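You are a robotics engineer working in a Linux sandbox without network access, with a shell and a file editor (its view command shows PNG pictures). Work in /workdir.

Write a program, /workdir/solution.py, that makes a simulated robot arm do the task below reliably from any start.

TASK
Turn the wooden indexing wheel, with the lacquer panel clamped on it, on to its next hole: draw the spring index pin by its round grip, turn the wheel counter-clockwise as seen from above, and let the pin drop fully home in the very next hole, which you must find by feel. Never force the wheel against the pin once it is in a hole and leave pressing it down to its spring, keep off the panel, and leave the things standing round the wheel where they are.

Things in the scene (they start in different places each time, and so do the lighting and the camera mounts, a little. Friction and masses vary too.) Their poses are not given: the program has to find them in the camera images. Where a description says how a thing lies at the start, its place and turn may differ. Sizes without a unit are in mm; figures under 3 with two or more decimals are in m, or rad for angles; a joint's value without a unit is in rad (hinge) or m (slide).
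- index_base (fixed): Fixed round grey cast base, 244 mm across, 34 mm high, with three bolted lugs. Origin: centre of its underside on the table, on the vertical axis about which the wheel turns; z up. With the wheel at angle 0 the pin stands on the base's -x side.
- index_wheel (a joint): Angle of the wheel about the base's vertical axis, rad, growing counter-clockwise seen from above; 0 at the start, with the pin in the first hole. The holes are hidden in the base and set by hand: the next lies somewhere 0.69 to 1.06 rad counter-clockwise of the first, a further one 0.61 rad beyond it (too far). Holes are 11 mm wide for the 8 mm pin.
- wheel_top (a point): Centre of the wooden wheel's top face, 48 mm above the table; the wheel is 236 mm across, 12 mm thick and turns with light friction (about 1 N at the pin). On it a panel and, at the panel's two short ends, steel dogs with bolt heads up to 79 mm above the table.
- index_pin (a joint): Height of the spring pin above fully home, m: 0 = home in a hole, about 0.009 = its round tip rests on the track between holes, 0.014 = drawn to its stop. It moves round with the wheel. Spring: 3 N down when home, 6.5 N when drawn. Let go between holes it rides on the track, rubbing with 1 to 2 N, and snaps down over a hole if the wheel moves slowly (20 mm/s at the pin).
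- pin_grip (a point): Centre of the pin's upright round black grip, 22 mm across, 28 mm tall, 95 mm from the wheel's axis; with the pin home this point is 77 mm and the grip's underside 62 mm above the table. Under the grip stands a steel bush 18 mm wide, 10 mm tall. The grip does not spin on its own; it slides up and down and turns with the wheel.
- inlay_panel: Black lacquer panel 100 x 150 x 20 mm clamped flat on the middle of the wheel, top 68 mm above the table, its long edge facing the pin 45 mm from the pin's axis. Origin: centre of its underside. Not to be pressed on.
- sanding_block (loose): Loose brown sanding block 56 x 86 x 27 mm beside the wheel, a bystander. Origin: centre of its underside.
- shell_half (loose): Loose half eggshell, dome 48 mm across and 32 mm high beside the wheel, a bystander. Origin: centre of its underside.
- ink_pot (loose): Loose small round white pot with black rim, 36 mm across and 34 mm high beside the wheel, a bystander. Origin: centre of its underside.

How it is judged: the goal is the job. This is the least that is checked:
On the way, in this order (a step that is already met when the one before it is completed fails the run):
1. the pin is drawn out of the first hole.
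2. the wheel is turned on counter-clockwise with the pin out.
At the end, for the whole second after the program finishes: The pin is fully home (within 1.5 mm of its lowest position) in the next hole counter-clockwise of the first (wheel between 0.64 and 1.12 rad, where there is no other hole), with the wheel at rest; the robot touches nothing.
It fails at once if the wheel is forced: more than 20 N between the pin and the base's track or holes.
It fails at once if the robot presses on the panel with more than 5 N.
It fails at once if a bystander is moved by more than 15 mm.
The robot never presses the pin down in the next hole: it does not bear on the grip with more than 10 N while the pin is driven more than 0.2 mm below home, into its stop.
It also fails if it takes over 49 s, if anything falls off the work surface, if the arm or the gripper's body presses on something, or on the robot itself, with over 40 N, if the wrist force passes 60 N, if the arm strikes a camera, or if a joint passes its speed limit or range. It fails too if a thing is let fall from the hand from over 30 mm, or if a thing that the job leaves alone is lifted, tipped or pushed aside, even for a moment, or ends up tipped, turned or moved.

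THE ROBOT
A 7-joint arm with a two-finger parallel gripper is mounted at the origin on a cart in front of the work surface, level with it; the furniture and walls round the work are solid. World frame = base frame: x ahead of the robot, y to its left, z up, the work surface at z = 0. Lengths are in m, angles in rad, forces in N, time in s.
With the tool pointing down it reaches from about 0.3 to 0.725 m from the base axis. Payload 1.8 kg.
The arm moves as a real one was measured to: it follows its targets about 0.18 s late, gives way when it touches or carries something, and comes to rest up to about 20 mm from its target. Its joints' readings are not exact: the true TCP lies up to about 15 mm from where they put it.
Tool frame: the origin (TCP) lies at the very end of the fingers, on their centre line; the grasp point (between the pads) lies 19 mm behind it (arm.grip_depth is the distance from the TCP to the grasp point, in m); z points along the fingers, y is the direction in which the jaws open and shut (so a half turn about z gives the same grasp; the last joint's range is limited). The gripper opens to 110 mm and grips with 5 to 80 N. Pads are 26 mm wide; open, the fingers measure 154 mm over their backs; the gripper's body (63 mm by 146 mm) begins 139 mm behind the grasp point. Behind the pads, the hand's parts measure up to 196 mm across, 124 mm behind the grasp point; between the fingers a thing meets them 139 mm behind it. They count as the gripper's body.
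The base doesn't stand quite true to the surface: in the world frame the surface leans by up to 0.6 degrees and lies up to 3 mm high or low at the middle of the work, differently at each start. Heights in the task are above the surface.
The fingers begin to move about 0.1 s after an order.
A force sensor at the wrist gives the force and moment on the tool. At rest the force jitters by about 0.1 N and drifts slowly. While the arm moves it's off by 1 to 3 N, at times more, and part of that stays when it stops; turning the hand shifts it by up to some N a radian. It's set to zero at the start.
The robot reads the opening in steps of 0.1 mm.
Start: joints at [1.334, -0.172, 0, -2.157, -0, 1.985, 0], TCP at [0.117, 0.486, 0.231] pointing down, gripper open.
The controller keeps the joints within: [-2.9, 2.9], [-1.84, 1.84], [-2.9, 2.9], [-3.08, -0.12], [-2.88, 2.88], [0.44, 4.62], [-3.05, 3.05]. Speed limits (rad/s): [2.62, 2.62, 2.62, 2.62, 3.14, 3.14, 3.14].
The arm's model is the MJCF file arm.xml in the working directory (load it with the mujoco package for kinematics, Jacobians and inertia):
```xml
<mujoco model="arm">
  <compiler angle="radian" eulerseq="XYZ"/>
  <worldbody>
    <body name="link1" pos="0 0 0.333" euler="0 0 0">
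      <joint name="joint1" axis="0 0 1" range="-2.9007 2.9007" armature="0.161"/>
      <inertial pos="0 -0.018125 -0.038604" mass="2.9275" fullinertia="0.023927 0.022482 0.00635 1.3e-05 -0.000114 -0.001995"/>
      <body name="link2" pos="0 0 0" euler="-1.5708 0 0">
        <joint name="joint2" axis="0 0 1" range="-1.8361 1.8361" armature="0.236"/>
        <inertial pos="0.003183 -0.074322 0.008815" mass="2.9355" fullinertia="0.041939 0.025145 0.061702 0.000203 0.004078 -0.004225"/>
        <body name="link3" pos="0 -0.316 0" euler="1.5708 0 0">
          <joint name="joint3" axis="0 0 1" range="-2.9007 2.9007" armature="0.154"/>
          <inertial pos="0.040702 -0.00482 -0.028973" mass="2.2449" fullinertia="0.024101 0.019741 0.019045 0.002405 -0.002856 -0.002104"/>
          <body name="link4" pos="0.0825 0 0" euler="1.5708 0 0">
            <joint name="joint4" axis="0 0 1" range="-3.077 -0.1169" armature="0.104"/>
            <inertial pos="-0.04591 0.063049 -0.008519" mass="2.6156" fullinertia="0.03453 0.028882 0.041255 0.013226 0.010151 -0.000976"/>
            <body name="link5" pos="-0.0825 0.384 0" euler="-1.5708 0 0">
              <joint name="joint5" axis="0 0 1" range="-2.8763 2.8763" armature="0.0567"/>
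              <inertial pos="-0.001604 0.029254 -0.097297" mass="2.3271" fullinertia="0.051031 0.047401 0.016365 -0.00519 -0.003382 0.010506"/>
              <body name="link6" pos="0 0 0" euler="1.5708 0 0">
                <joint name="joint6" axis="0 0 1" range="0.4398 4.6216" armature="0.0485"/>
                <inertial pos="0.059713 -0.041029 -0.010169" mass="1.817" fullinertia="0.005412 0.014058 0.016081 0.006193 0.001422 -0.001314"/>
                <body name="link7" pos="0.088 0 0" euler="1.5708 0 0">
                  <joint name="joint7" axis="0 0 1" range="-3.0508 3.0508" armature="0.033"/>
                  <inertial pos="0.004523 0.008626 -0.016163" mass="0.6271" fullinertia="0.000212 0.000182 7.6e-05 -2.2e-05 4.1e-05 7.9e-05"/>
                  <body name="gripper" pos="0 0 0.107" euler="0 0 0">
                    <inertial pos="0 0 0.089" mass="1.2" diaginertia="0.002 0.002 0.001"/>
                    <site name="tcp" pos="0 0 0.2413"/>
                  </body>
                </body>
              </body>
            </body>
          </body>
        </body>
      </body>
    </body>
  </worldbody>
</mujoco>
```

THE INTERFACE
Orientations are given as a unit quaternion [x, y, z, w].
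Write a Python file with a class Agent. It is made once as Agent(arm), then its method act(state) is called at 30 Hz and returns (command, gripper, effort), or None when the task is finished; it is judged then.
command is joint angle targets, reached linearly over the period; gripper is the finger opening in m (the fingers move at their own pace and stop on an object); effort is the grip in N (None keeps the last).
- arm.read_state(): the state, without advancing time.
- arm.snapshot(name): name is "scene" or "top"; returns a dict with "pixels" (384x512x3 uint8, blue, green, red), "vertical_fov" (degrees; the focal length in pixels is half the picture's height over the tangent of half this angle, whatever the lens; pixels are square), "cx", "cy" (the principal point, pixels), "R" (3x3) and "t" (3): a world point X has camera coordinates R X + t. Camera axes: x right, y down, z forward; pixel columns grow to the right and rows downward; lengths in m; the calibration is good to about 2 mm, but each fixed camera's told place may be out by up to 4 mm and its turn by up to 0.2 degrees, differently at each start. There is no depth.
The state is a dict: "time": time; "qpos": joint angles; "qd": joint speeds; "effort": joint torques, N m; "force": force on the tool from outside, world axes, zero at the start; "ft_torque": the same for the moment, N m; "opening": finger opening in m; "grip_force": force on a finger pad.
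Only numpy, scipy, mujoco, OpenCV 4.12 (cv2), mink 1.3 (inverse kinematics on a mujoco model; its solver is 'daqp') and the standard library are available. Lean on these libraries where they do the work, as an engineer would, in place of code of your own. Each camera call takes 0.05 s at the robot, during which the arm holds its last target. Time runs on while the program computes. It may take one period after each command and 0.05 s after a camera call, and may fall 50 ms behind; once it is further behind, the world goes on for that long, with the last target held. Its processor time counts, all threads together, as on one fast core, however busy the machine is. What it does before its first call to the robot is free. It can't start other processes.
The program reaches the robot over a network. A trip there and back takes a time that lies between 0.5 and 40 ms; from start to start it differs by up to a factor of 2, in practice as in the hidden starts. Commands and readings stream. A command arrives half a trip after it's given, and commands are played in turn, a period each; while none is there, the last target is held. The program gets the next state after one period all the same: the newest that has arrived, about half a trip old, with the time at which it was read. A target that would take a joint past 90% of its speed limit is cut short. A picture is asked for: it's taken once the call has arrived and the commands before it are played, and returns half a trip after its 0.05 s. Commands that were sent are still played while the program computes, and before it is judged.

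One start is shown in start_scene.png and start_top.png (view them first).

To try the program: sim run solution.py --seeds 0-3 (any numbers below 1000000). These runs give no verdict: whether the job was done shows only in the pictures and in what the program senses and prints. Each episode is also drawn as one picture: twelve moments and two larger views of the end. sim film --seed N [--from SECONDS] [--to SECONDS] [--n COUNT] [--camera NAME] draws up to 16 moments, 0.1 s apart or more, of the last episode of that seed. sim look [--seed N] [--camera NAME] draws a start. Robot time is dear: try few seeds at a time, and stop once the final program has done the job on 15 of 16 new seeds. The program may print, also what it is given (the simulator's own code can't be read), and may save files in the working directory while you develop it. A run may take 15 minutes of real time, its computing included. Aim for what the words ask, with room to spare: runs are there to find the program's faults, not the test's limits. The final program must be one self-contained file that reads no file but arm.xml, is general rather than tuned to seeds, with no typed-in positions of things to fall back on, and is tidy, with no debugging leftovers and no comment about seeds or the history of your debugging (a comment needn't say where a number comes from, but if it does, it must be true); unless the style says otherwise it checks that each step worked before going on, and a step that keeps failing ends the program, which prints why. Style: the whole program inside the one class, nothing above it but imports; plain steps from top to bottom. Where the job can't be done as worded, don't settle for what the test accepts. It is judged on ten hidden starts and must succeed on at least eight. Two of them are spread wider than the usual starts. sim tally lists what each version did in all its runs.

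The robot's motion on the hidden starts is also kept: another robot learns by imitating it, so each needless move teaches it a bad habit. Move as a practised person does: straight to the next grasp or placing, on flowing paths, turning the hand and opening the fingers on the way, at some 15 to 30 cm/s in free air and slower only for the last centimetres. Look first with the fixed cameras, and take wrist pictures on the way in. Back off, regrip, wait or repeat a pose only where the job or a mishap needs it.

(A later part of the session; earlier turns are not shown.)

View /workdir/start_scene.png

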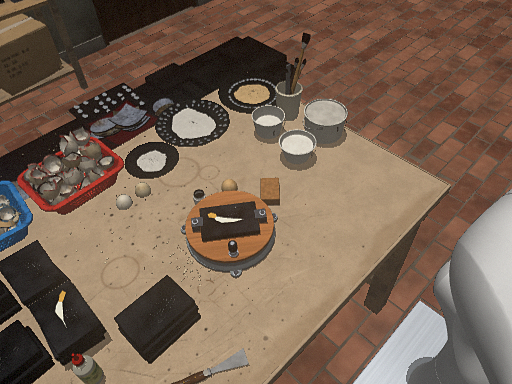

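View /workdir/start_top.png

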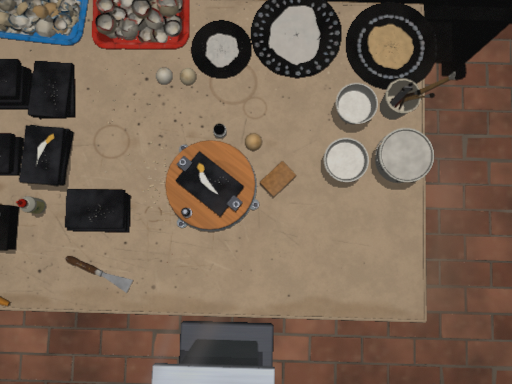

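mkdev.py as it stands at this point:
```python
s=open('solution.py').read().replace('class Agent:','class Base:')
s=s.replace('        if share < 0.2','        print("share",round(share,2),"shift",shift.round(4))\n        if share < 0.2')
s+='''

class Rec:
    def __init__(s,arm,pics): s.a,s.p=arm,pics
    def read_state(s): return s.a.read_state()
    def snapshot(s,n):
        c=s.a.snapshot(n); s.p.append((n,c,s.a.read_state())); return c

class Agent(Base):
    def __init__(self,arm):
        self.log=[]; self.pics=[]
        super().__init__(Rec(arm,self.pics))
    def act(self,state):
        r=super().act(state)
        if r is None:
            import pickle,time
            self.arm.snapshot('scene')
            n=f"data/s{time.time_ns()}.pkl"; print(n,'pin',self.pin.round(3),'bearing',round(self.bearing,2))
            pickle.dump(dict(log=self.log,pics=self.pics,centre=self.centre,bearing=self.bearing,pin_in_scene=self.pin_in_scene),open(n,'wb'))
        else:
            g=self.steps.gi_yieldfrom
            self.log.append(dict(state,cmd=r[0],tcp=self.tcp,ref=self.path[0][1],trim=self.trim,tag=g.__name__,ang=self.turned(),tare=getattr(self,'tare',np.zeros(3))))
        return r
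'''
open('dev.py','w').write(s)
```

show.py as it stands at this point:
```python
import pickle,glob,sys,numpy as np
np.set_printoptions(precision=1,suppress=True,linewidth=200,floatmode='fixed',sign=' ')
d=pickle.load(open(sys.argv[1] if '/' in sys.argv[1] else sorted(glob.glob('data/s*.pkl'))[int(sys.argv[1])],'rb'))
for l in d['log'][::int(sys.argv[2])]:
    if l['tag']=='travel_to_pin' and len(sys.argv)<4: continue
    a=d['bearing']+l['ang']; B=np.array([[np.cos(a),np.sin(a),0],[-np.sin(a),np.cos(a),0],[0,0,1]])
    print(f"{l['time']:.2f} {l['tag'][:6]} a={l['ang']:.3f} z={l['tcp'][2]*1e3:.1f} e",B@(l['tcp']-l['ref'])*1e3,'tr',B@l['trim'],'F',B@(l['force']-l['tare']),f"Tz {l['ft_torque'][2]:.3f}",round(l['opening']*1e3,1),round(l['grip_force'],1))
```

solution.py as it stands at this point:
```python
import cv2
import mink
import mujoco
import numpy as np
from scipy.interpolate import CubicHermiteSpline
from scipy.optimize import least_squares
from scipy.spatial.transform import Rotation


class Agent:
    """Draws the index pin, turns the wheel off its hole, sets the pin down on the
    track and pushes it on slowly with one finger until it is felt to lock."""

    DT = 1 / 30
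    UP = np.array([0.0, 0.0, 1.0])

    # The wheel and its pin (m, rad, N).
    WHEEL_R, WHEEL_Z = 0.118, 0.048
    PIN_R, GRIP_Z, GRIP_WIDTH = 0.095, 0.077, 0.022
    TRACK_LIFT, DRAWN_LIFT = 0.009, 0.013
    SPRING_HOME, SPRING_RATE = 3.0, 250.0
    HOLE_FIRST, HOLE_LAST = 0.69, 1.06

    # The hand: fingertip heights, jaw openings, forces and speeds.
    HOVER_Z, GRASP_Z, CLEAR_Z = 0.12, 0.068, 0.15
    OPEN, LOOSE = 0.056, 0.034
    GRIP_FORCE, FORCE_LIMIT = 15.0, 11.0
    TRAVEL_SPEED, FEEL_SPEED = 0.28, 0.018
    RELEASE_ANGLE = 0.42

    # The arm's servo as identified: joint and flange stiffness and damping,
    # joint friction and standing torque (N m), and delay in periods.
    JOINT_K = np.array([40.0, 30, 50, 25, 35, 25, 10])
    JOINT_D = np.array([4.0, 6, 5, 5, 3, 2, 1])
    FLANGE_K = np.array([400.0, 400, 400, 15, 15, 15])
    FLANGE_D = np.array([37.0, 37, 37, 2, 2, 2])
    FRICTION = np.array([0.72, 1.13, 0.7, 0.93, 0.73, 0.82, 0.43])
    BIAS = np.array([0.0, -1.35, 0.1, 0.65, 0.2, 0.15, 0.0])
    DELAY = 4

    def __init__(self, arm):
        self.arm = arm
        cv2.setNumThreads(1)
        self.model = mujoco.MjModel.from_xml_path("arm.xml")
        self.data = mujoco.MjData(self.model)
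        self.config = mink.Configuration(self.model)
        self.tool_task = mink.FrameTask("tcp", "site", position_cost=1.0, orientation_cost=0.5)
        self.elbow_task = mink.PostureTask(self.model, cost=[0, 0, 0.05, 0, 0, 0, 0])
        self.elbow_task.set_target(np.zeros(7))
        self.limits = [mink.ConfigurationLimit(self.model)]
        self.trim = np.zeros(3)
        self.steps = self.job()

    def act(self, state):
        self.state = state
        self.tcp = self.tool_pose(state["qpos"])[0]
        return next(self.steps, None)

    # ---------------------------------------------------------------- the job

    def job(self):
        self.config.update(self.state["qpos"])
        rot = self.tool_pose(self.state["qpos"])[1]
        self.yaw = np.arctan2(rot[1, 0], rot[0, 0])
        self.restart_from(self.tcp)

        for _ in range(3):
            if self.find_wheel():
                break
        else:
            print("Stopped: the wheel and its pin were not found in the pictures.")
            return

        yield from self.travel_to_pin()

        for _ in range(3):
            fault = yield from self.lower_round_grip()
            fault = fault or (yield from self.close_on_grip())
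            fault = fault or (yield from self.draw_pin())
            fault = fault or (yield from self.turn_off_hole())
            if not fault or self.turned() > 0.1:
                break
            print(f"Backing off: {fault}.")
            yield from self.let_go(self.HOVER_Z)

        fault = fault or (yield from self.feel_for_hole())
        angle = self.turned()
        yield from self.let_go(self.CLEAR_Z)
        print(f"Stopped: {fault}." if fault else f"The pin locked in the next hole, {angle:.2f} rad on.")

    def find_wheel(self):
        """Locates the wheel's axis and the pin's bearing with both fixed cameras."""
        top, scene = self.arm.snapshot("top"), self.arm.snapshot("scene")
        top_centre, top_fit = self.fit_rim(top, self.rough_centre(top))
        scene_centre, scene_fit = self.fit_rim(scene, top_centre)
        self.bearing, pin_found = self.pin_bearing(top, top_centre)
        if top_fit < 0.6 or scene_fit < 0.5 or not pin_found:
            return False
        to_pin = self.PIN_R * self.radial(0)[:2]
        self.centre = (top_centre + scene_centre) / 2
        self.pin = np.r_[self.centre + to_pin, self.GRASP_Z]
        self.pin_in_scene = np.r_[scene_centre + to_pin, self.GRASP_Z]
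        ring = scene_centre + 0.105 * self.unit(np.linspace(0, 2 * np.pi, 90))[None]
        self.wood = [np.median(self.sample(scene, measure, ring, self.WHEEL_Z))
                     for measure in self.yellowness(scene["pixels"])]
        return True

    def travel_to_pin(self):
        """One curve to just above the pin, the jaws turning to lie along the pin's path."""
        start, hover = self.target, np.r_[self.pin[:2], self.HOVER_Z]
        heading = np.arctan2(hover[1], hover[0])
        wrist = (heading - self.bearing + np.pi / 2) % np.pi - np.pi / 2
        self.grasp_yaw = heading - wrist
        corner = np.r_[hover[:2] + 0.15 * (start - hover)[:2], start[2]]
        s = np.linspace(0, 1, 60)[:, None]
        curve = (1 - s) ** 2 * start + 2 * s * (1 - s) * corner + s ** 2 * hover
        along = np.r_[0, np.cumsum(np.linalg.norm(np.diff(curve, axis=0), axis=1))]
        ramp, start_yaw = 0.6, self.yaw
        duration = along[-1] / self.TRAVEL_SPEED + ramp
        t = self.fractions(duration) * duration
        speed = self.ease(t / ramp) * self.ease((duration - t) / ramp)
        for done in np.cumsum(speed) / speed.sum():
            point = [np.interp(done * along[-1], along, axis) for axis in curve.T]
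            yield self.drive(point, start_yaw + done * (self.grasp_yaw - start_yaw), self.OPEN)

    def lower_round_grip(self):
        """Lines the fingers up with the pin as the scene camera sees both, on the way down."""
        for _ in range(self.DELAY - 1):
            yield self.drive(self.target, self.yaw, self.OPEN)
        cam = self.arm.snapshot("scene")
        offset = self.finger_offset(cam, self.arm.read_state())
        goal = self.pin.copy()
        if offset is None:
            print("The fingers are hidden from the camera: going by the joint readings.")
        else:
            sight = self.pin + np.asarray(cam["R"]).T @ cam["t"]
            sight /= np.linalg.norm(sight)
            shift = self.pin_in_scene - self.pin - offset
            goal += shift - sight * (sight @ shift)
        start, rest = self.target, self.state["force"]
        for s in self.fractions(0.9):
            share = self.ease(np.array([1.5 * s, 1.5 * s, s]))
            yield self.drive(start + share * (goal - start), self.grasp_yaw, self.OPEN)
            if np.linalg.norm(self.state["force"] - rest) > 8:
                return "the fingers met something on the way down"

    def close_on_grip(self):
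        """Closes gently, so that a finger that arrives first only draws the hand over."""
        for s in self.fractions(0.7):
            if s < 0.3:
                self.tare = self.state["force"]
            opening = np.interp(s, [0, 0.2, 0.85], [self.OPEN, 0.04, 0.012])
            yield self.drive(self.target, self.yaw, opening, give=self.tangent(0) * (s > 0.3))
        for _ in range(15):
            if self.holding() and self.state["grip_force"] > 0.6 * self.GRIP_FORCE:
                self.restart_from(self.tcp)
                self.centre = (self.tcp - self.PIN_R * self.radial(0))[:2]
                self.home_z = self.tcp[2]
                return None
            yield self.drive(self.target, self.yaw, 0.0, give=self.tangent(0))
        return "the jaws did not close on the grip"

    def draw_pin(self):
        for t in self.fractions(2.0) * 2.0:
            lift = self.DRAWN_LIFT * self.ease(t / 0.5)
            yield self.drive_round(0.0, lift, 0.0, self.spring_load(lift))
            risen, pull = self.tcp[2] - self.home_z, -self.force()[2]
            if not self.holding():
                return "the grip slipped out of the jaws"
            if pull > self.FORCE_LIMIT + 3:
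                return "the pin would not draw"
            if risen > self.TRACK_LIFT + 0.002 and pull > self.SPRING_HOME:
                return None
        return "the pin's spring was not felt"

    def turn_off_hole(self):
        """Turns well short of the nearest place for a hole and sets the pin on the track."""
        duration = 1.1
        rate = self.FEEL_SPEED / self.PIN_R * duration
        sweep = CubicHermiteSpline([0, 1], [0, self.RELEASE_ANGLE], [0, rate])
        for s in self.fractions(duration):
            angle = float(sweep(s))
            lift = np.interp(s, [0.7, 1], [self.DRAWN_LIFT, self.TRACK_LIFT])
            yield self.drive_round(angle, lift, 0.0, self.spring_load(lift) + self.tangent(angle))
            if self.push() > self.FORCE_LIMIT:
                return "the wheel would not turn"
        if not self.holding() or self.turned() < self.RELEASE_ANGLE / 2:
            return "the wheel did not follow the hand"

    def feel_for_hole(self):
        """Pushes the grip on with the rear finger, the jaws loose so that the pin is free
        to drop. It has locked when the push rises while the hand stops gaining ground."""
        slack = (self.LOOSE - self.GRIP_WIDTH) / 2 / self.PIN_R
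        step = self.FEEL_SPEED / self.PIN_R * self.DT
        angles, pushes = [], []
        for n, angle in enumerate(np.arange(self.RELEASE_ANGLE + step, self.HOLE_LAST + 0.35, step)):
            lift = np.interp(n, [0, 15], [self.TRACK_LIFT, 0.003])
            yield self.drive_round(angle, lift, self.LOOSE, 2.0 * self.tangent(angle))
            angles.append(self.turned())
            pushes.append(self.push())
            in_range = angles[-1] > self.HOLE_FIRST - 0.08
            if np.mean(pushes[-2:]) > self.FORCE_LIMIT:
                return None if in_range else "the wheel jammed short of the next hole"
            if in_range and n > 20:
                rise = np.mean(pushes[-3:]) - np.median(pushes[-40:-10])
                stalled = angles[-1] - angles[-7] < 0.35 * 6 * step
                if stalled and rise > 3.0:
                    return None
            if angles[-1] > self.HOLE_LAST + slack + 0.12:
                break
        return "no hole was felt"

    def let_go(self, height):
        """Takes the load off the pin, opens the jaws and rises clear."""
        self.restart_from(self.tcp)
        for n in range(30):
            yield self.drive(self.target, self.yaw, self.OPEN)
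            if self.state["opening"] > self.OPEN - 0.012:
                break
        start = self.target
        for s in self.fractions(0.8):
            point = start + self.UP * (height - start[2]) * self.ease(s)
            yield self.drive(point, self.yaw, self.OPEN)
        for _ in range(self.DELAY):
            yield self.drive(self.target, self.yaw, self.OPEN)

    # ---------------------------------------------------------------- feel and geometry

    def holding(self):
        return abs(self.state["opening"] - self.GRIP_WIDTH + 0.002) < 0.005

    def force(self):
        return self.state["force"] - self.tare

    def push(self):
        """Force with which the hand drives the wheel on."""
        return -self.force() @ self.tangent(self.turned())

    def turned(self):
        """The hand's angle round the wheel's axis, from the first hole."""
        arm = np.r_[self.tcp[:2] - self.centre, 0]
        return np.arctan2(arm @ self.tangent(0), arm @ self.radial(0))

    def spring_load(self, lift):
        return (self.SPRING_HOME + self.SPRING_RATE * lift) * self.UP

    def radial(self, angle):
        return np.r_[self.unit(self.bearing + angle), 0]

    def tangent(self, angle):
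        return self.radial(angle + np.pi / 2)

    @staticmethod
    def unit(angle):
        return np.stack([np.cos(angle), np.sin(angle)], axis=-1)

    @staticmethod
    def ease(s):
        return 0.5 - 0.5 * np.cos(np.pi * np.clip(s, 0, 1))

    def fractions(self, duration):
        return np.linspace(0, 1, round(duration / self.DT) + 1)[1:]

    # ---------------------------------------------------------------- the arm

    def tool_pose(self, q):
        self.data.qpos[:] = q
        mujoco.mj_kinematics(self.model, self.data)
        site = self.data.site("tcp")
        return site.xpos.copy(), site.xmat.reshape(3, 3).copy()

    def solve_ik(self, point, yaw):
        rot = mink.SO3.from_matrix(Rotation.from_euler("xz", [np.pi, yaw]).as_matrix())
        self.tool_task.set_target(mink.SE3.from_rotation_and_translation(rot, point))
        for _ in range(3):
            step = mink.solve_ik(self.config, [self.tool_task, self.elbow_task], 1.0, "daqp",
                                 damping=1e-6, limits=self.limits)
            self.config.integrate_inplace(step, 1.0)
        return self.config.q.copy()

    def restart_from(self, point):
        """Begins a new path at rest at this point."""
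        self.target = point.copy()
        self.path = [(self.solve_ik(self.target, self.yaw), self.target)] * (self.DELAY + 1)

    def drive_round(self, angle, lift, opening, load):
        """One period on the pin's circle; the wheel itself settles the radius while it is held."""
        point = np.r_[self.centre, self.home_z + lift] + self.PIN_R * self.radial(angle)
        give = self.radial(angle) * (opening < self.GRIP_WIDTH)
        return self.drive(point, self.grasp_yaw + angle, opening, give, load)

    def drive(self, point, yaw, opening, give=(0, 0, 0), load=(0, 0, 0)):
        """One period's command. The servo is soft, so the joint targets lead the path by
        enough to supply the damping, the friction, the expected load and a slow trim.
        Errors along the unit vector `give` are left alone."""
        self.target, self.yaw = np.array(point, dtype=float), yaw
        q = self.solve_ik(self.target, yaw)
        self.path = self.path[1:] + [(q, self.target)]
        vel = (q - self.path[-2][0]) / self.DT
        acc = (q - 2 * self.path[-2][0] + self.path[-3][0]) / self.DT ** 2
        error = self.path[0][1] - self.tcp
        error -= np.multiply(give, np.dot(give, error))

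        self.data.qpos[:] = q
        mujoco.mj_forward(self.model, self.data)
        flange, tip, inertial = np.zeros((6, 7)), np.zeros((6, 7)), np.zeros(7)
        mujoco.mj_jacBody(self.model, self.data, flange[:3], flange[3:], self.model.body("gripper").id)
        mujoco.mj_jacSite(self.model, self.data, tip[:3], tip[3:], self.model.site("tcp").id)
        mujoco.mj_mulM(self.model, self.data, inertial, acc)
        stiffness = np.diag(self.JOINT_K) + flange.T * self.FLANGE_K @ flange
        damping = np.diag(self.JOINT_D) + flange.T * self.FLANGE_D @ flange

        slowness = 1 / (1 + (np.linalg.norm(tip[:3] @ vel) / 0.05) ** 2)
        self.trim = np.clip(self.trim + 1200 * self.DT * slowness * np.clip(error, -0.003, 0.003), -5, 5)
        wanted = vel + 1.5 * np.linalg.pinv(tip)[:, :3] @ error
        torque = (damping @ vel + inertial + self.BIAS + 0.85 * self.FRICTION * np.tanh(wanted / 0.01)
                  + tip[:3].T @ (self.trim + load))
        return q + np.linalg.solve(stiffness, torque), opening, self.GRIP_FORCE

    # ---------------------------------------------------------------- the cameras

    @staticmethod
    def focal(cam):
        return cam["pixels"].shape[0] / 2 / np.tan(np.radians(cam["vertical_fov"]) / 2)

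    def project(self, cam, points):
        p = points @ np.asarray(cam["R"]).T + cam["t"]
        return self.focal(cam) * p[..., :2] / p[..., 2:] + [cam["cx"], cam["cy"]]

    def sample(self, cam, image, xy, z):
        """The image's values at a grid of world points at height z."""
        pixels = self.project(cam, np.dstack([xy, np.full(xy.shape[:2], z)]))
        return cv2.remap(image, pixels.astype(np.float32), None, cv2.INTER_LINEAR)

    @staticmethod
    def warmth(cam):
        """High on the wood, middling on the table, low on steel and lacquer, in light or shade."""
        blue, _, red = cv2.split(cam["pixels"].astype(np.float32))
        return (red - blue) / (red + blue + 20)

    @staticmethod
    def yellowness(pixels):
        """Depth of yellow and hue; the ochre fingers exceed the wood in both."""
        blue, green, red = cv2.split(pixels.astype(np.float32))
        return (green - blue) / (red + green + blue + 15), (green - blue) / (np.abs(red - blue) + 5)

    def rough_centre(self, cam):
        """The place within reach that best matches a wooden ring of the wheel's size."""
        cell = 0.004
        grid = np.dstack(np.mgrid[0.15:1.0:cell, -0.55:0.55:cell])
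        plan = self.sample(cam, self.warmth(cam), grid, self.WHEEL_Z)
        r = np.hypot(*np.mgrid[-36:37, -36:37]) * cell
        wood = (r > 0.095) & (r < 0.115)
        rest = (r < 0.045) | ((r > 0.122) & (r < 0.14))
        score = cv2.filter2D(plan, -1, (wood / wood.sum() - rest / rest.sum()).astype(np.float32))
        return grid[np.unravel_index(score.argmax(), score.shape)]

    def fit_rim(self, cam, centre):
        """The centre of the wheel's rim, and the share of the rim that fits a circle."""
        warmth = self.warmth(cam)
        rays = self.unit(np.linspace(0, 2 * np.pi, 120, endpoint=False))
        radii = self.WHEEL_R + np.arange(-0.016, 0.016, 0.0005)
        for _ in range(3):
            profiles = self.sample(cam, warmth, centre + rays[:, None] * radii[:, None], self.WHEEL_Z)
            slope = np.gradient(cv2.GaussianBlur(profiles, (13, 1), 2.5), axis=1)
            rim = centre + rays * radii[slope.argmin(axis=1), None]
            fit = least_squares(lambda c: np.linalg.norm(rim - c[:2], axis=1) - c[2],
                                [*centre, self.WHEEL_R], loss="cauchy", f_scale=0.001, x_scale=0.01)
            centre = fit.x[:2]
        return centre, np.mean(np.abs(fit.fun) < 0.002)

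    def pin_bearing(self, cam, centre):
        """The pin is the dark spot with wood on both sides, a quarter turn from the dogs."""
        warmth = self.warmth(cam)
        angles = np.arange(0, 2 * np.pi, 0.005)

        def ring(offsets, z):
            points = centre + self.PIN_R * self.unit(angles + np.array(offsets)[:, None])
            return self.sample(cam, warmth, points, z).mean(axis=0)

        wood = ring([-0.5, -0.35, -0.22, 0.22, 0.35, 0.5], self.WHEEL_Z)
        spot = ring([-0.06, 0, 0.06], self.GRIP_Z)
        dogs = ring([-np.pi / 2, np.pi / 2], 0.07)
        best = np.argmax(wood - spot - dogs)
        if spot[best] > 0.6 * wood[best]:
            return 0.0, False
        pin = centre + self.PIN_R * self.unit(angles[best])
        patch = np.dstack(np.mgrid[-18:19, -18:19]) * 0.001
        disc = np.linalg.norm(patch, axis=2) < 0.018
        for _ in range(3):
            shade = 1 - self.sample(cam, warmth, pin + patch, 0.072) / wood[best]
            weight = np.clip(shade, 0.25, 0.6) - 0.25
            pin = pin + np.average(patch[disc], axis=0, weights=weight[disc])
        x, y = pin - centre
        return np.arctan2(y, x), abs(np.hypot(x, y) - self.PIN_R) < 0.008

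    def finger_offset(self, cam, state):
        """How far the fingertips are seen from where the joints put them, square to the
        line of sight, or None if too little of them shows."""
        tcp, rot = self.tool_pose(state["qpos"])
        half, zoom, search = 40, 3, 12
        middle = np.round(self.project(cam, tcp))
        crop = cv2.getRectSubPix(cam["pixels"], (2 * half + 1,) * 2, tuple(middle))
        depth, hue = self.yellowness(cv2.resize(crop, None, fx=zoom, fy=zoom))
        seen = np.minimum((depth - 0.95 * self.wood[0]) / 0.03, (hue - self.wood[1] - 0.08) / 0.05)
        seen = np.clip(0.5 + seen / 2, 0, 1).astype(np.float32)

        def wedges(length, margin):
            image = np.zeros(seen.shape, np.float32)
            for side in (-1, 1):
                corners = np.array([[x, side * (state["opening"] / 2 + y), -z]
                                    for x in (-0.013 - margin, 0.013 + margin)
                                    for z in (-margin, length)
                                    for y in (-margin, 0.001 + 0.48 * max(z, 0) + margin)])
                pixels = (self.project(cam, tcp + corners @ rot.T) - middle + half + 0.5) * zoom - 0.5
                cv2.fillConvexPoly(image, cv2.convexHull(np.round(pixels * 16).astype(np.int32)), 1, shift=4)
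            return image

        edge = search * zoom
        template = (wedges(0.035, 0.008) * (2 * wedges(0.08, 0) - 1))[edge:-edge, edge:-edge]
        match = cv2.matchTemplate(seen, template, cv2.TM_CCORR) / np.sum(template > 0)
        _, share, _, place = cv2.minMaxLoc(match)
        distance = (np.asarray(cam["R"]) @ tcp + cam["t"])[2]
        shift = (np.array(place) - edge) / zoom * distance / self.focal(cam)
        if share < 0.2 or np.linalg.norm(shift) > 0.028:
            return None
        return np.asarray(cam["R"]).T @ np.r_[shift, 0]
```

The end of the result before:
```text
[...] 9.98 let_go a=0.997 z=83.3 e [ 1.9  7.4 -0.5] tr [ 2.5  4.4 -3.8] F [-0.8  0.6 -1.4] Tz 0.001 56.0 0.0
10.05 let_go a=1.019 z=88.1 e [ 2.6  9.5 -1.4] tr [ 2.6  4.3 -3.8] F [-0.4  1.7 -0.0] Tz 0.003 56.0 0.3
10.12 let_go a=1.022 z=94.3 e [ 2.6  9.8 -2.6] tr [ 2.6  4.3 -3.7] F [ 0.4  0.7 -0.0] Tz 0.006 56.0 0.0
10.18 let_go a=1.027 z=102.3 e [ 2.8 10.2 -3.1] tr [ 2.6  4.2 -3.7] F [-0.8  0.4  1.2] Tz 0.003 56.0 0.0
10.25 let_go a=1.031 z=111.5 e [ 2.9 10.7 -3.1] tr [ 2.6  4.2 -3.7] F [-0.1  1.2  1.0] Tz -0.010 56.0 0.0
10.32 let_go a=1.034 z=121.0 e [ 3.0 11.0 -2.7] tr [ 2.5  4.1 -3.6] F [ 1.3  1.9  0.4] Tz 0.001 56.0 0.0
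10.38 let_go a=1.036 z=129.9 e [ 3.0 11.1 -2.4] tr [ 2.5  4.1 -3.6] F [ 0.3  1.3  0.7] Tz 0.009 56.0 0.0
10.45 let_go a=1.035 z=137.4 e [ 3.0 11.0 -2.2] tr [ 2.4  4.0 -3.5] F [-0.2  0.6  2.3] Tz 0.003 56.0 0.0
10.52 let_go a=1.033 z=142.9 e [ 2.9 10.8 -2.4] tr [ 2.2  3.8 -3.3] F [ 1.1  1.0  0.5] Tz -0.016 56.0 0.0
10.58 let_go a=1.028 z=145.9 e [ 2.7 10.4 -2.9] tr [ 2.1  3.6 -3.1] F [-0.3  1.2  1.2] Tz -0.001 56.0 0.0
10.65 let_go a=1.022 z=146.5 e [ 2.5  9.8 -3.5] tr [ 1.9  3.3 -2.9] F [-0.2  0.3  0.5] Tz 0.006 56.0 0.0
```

```bash
cd /workdir; python - <<'E'
s=open('solution.py').read()
def R(a,b):
    global s
    assert s.count(a)==1,a
    s=s.replace(a,b)
R("0.12, 0.068, 0.15","0.12, 0.066, 0.15")
R("""                self.home_z = self.tcp[2]
""","""                self.home_z, self.free_trim = self.tcp[2], self.trim
""")
R("        self.trim = np.zeros(3)\n","        self.trim = self.free_trim = np.zeros(3)\n")
R("""        for n, angle in enumerate(np.arange(self.RELEASE_ANGLE + step, self.HOLE_LAST + 0.35, step)):
            lift = np.interp(n, [0, 15], [self.TRACK_LIFT, 0.003])
            yield self.drive_round(angle, lift, self.LOOSE, 2.0 * self.tangent(angle))
""","""        for n, angle in enumerate(np.arange(self.RELEASE_ANGLE + step, self.HOLE_LAST + 0.3, step)):
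            angle += slack * self.ease(n / 10)
            load = 2.5 * self.ease((n - 6) / 6) * self.tangent(angle)
            self.trim = self.free_trim
            yield self.drive_round(angle, self.TRACK_LIFT, self.LOOSE, load)
""")
R("""        self.restart_from(self.tcp)
        for n in range(30):""","""        self.restart_from(self.tcp)
        self.trim = self.free_trim
        for _ in range(30):""")
open('solution.py','w').write(s)
E
cat > plot.py <<'E'
import pickle,glob,sys,cv2,numpy as np
from solution import Agent
A=Agent(None)
rows=[]
for f in sorted(glob.glob('data/s*.pkl'))[-int(sys.argv[1]):]:
    d=pickle.load(open(f,'rb')); L=[l for l in d['log'] if l['tag'] not in('travel_to_pin','lower_round_grip')]
    im=np.full((240,1000,3),255,'u1')
    F=[];E=[]
    for l in L:
        a=d['bearing']+l['ang']; B=np.array([[np.cos(a),np.sin(a),0],[-np.sin(a),np.cos(a),0],[0,0,1]]); F.append(B@(l['force']-l['tare']));E.append(B@(l['tcp']-l['ref']))
    F=np.array(F); ang=np.array([l['ang'] for l in L]); v=np.r_[0,np.diff(ang)]*95*30
    for y in(-5,0,5,10): cv2.line(im,(0,150-y*12),(1000,150-y*12),(200,200,200))
    def P(y,c): cv2.polylines(im,[np.c_[np.arange(len(y))*4,150-np.clip(y,-8,13)*12].astype('i4')],0,c,1,cv2.LINE_AA)
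    P(-F[:,1],(0,0,255));P(F[:,2],(255,0,0));P(F[:,0],(200,200,0));P(v/10-7,(0,150,0));P(np.array([2*l['grip_force'] for l in L]),(0,0,0))
    for i in range(1,len(L)):
        if L[i]['tag']!=L[i-1]['tag']: cv2.line(im,(i*4,0),(i*4,240),(150,150,150)); cv2.putText(im,f"{ang[i]:.2f}",(i*4,12),0,.4,(0,0,0))
    cv2.putText(im,f[-10:]+f" b={d['bearing']:.2f}",(800,30),0,.45,(0,0,0))
    cr=[]
    for c,a in((d['pics'][1][1],0),(d['pics'][-1][1],ang[[l['tag'] for l in L].index('let_go')]-.07)):
        p=d['pin_in_scene'].copy(); p[:2]+=.095*(A.unit(d['bearing']+a)-A.unit(d['bearing']))
        cr.append(cv2.resize(cv2.getRectSubPix(c['pixels'],(30,30),tuple(np.round(A.project(c,p)))),None,fx=8,fy=8,interpolation=cv2.INTER_CUBIC))
    rows.append(np.hstack([im]+cr))
cv2.imwrite('a.png',np.vstack(rows))
E
python mkdev.py; sim run dev.py --seeds 1,3,4,5,6; python plot.py 5
```

View /workdir/a.png

```text
seed 1: ran (12.22 s)
  peaks (forces smoothed over 0.04 s; joint_speed as a share of its limit): {'wrist_N': 8.89, 'joint_speed': 0.3}
  printed:
    share 0.43 shift [-0.0071  0.0142]
    The pin locked in the next hole, 0.92 rad on.
    data/s1799217513109156390.pkl pin [ 0.426 -0.038  0.066] bearing -2.52
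seed 3: ran (11.73 s)
  peaks (forces smoothed over 0.04 s; joint_speed as a share of its limit): {'wrist_N': 7.51, 'joint_speed': 0.26}
  printed:
    share 0.86 shift [-0.0025  0.0099]
    The pin locked in the next hole, 0.84 rad on.
    data/s1799217514049196642.pkl pin [ 0.536 -0.004  0.066] bearing 2.95
seed 4: ran (11.88 s)
  peaks (forces smoothed over 0.04 s; joint_speed as a share of its limit): {'wrist_N': 8.0, 'joint_speed': 0.25}
  printed:
    share 0.76 shift [0.0015 0.0093]
    The pin locked in the next hole, 1.02 rad on.
    data/s1799217515556492530.pkl pin [0.481 0.109 0.066] bearing 2.11
seed 5: ran (11.47 s)
  peaks (forces smoothed over 0.04 s; joint_speed as a share of its limit): {'wrist_N': 7.61, 'joint_speed': 0.25}
  printed:
    share 0.83 shift [-0.0042  0.0084]
    The pin locked in the next hole, 0.84 rad on.
    data/s1799217514508288960.pkl pin [0.59  0.022 0.066] bearing 2.21
seed 6: ran (13.4 s)
  peaks (forces smoothed over 0.04 s; joint_speed as a share of its limit): {'wrist_N': 7.89, 'joint_speed': 0.25}
  printed:
    share 0.71 shift [-0.0042  0.0085]
    The pin locked in the next hole, 1.12 rad on.
    data/s1799217526542407558.pkl pin [0.581 0.007 0.066] bearing 2.6
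seed 1 drawn, picture: /workdir/pics/film_20_1.png
seed 3 drawn, picture: /workdir/pics/film_20_3.png
seed 4 drawn, picture: /workdir/pics/film_20_4.png
seed 5 drawn, picture: /workdir/pics/film_20_5.png
seed 6 drawn, picture: /workdir/pics/film_20_6.png
5 run
```

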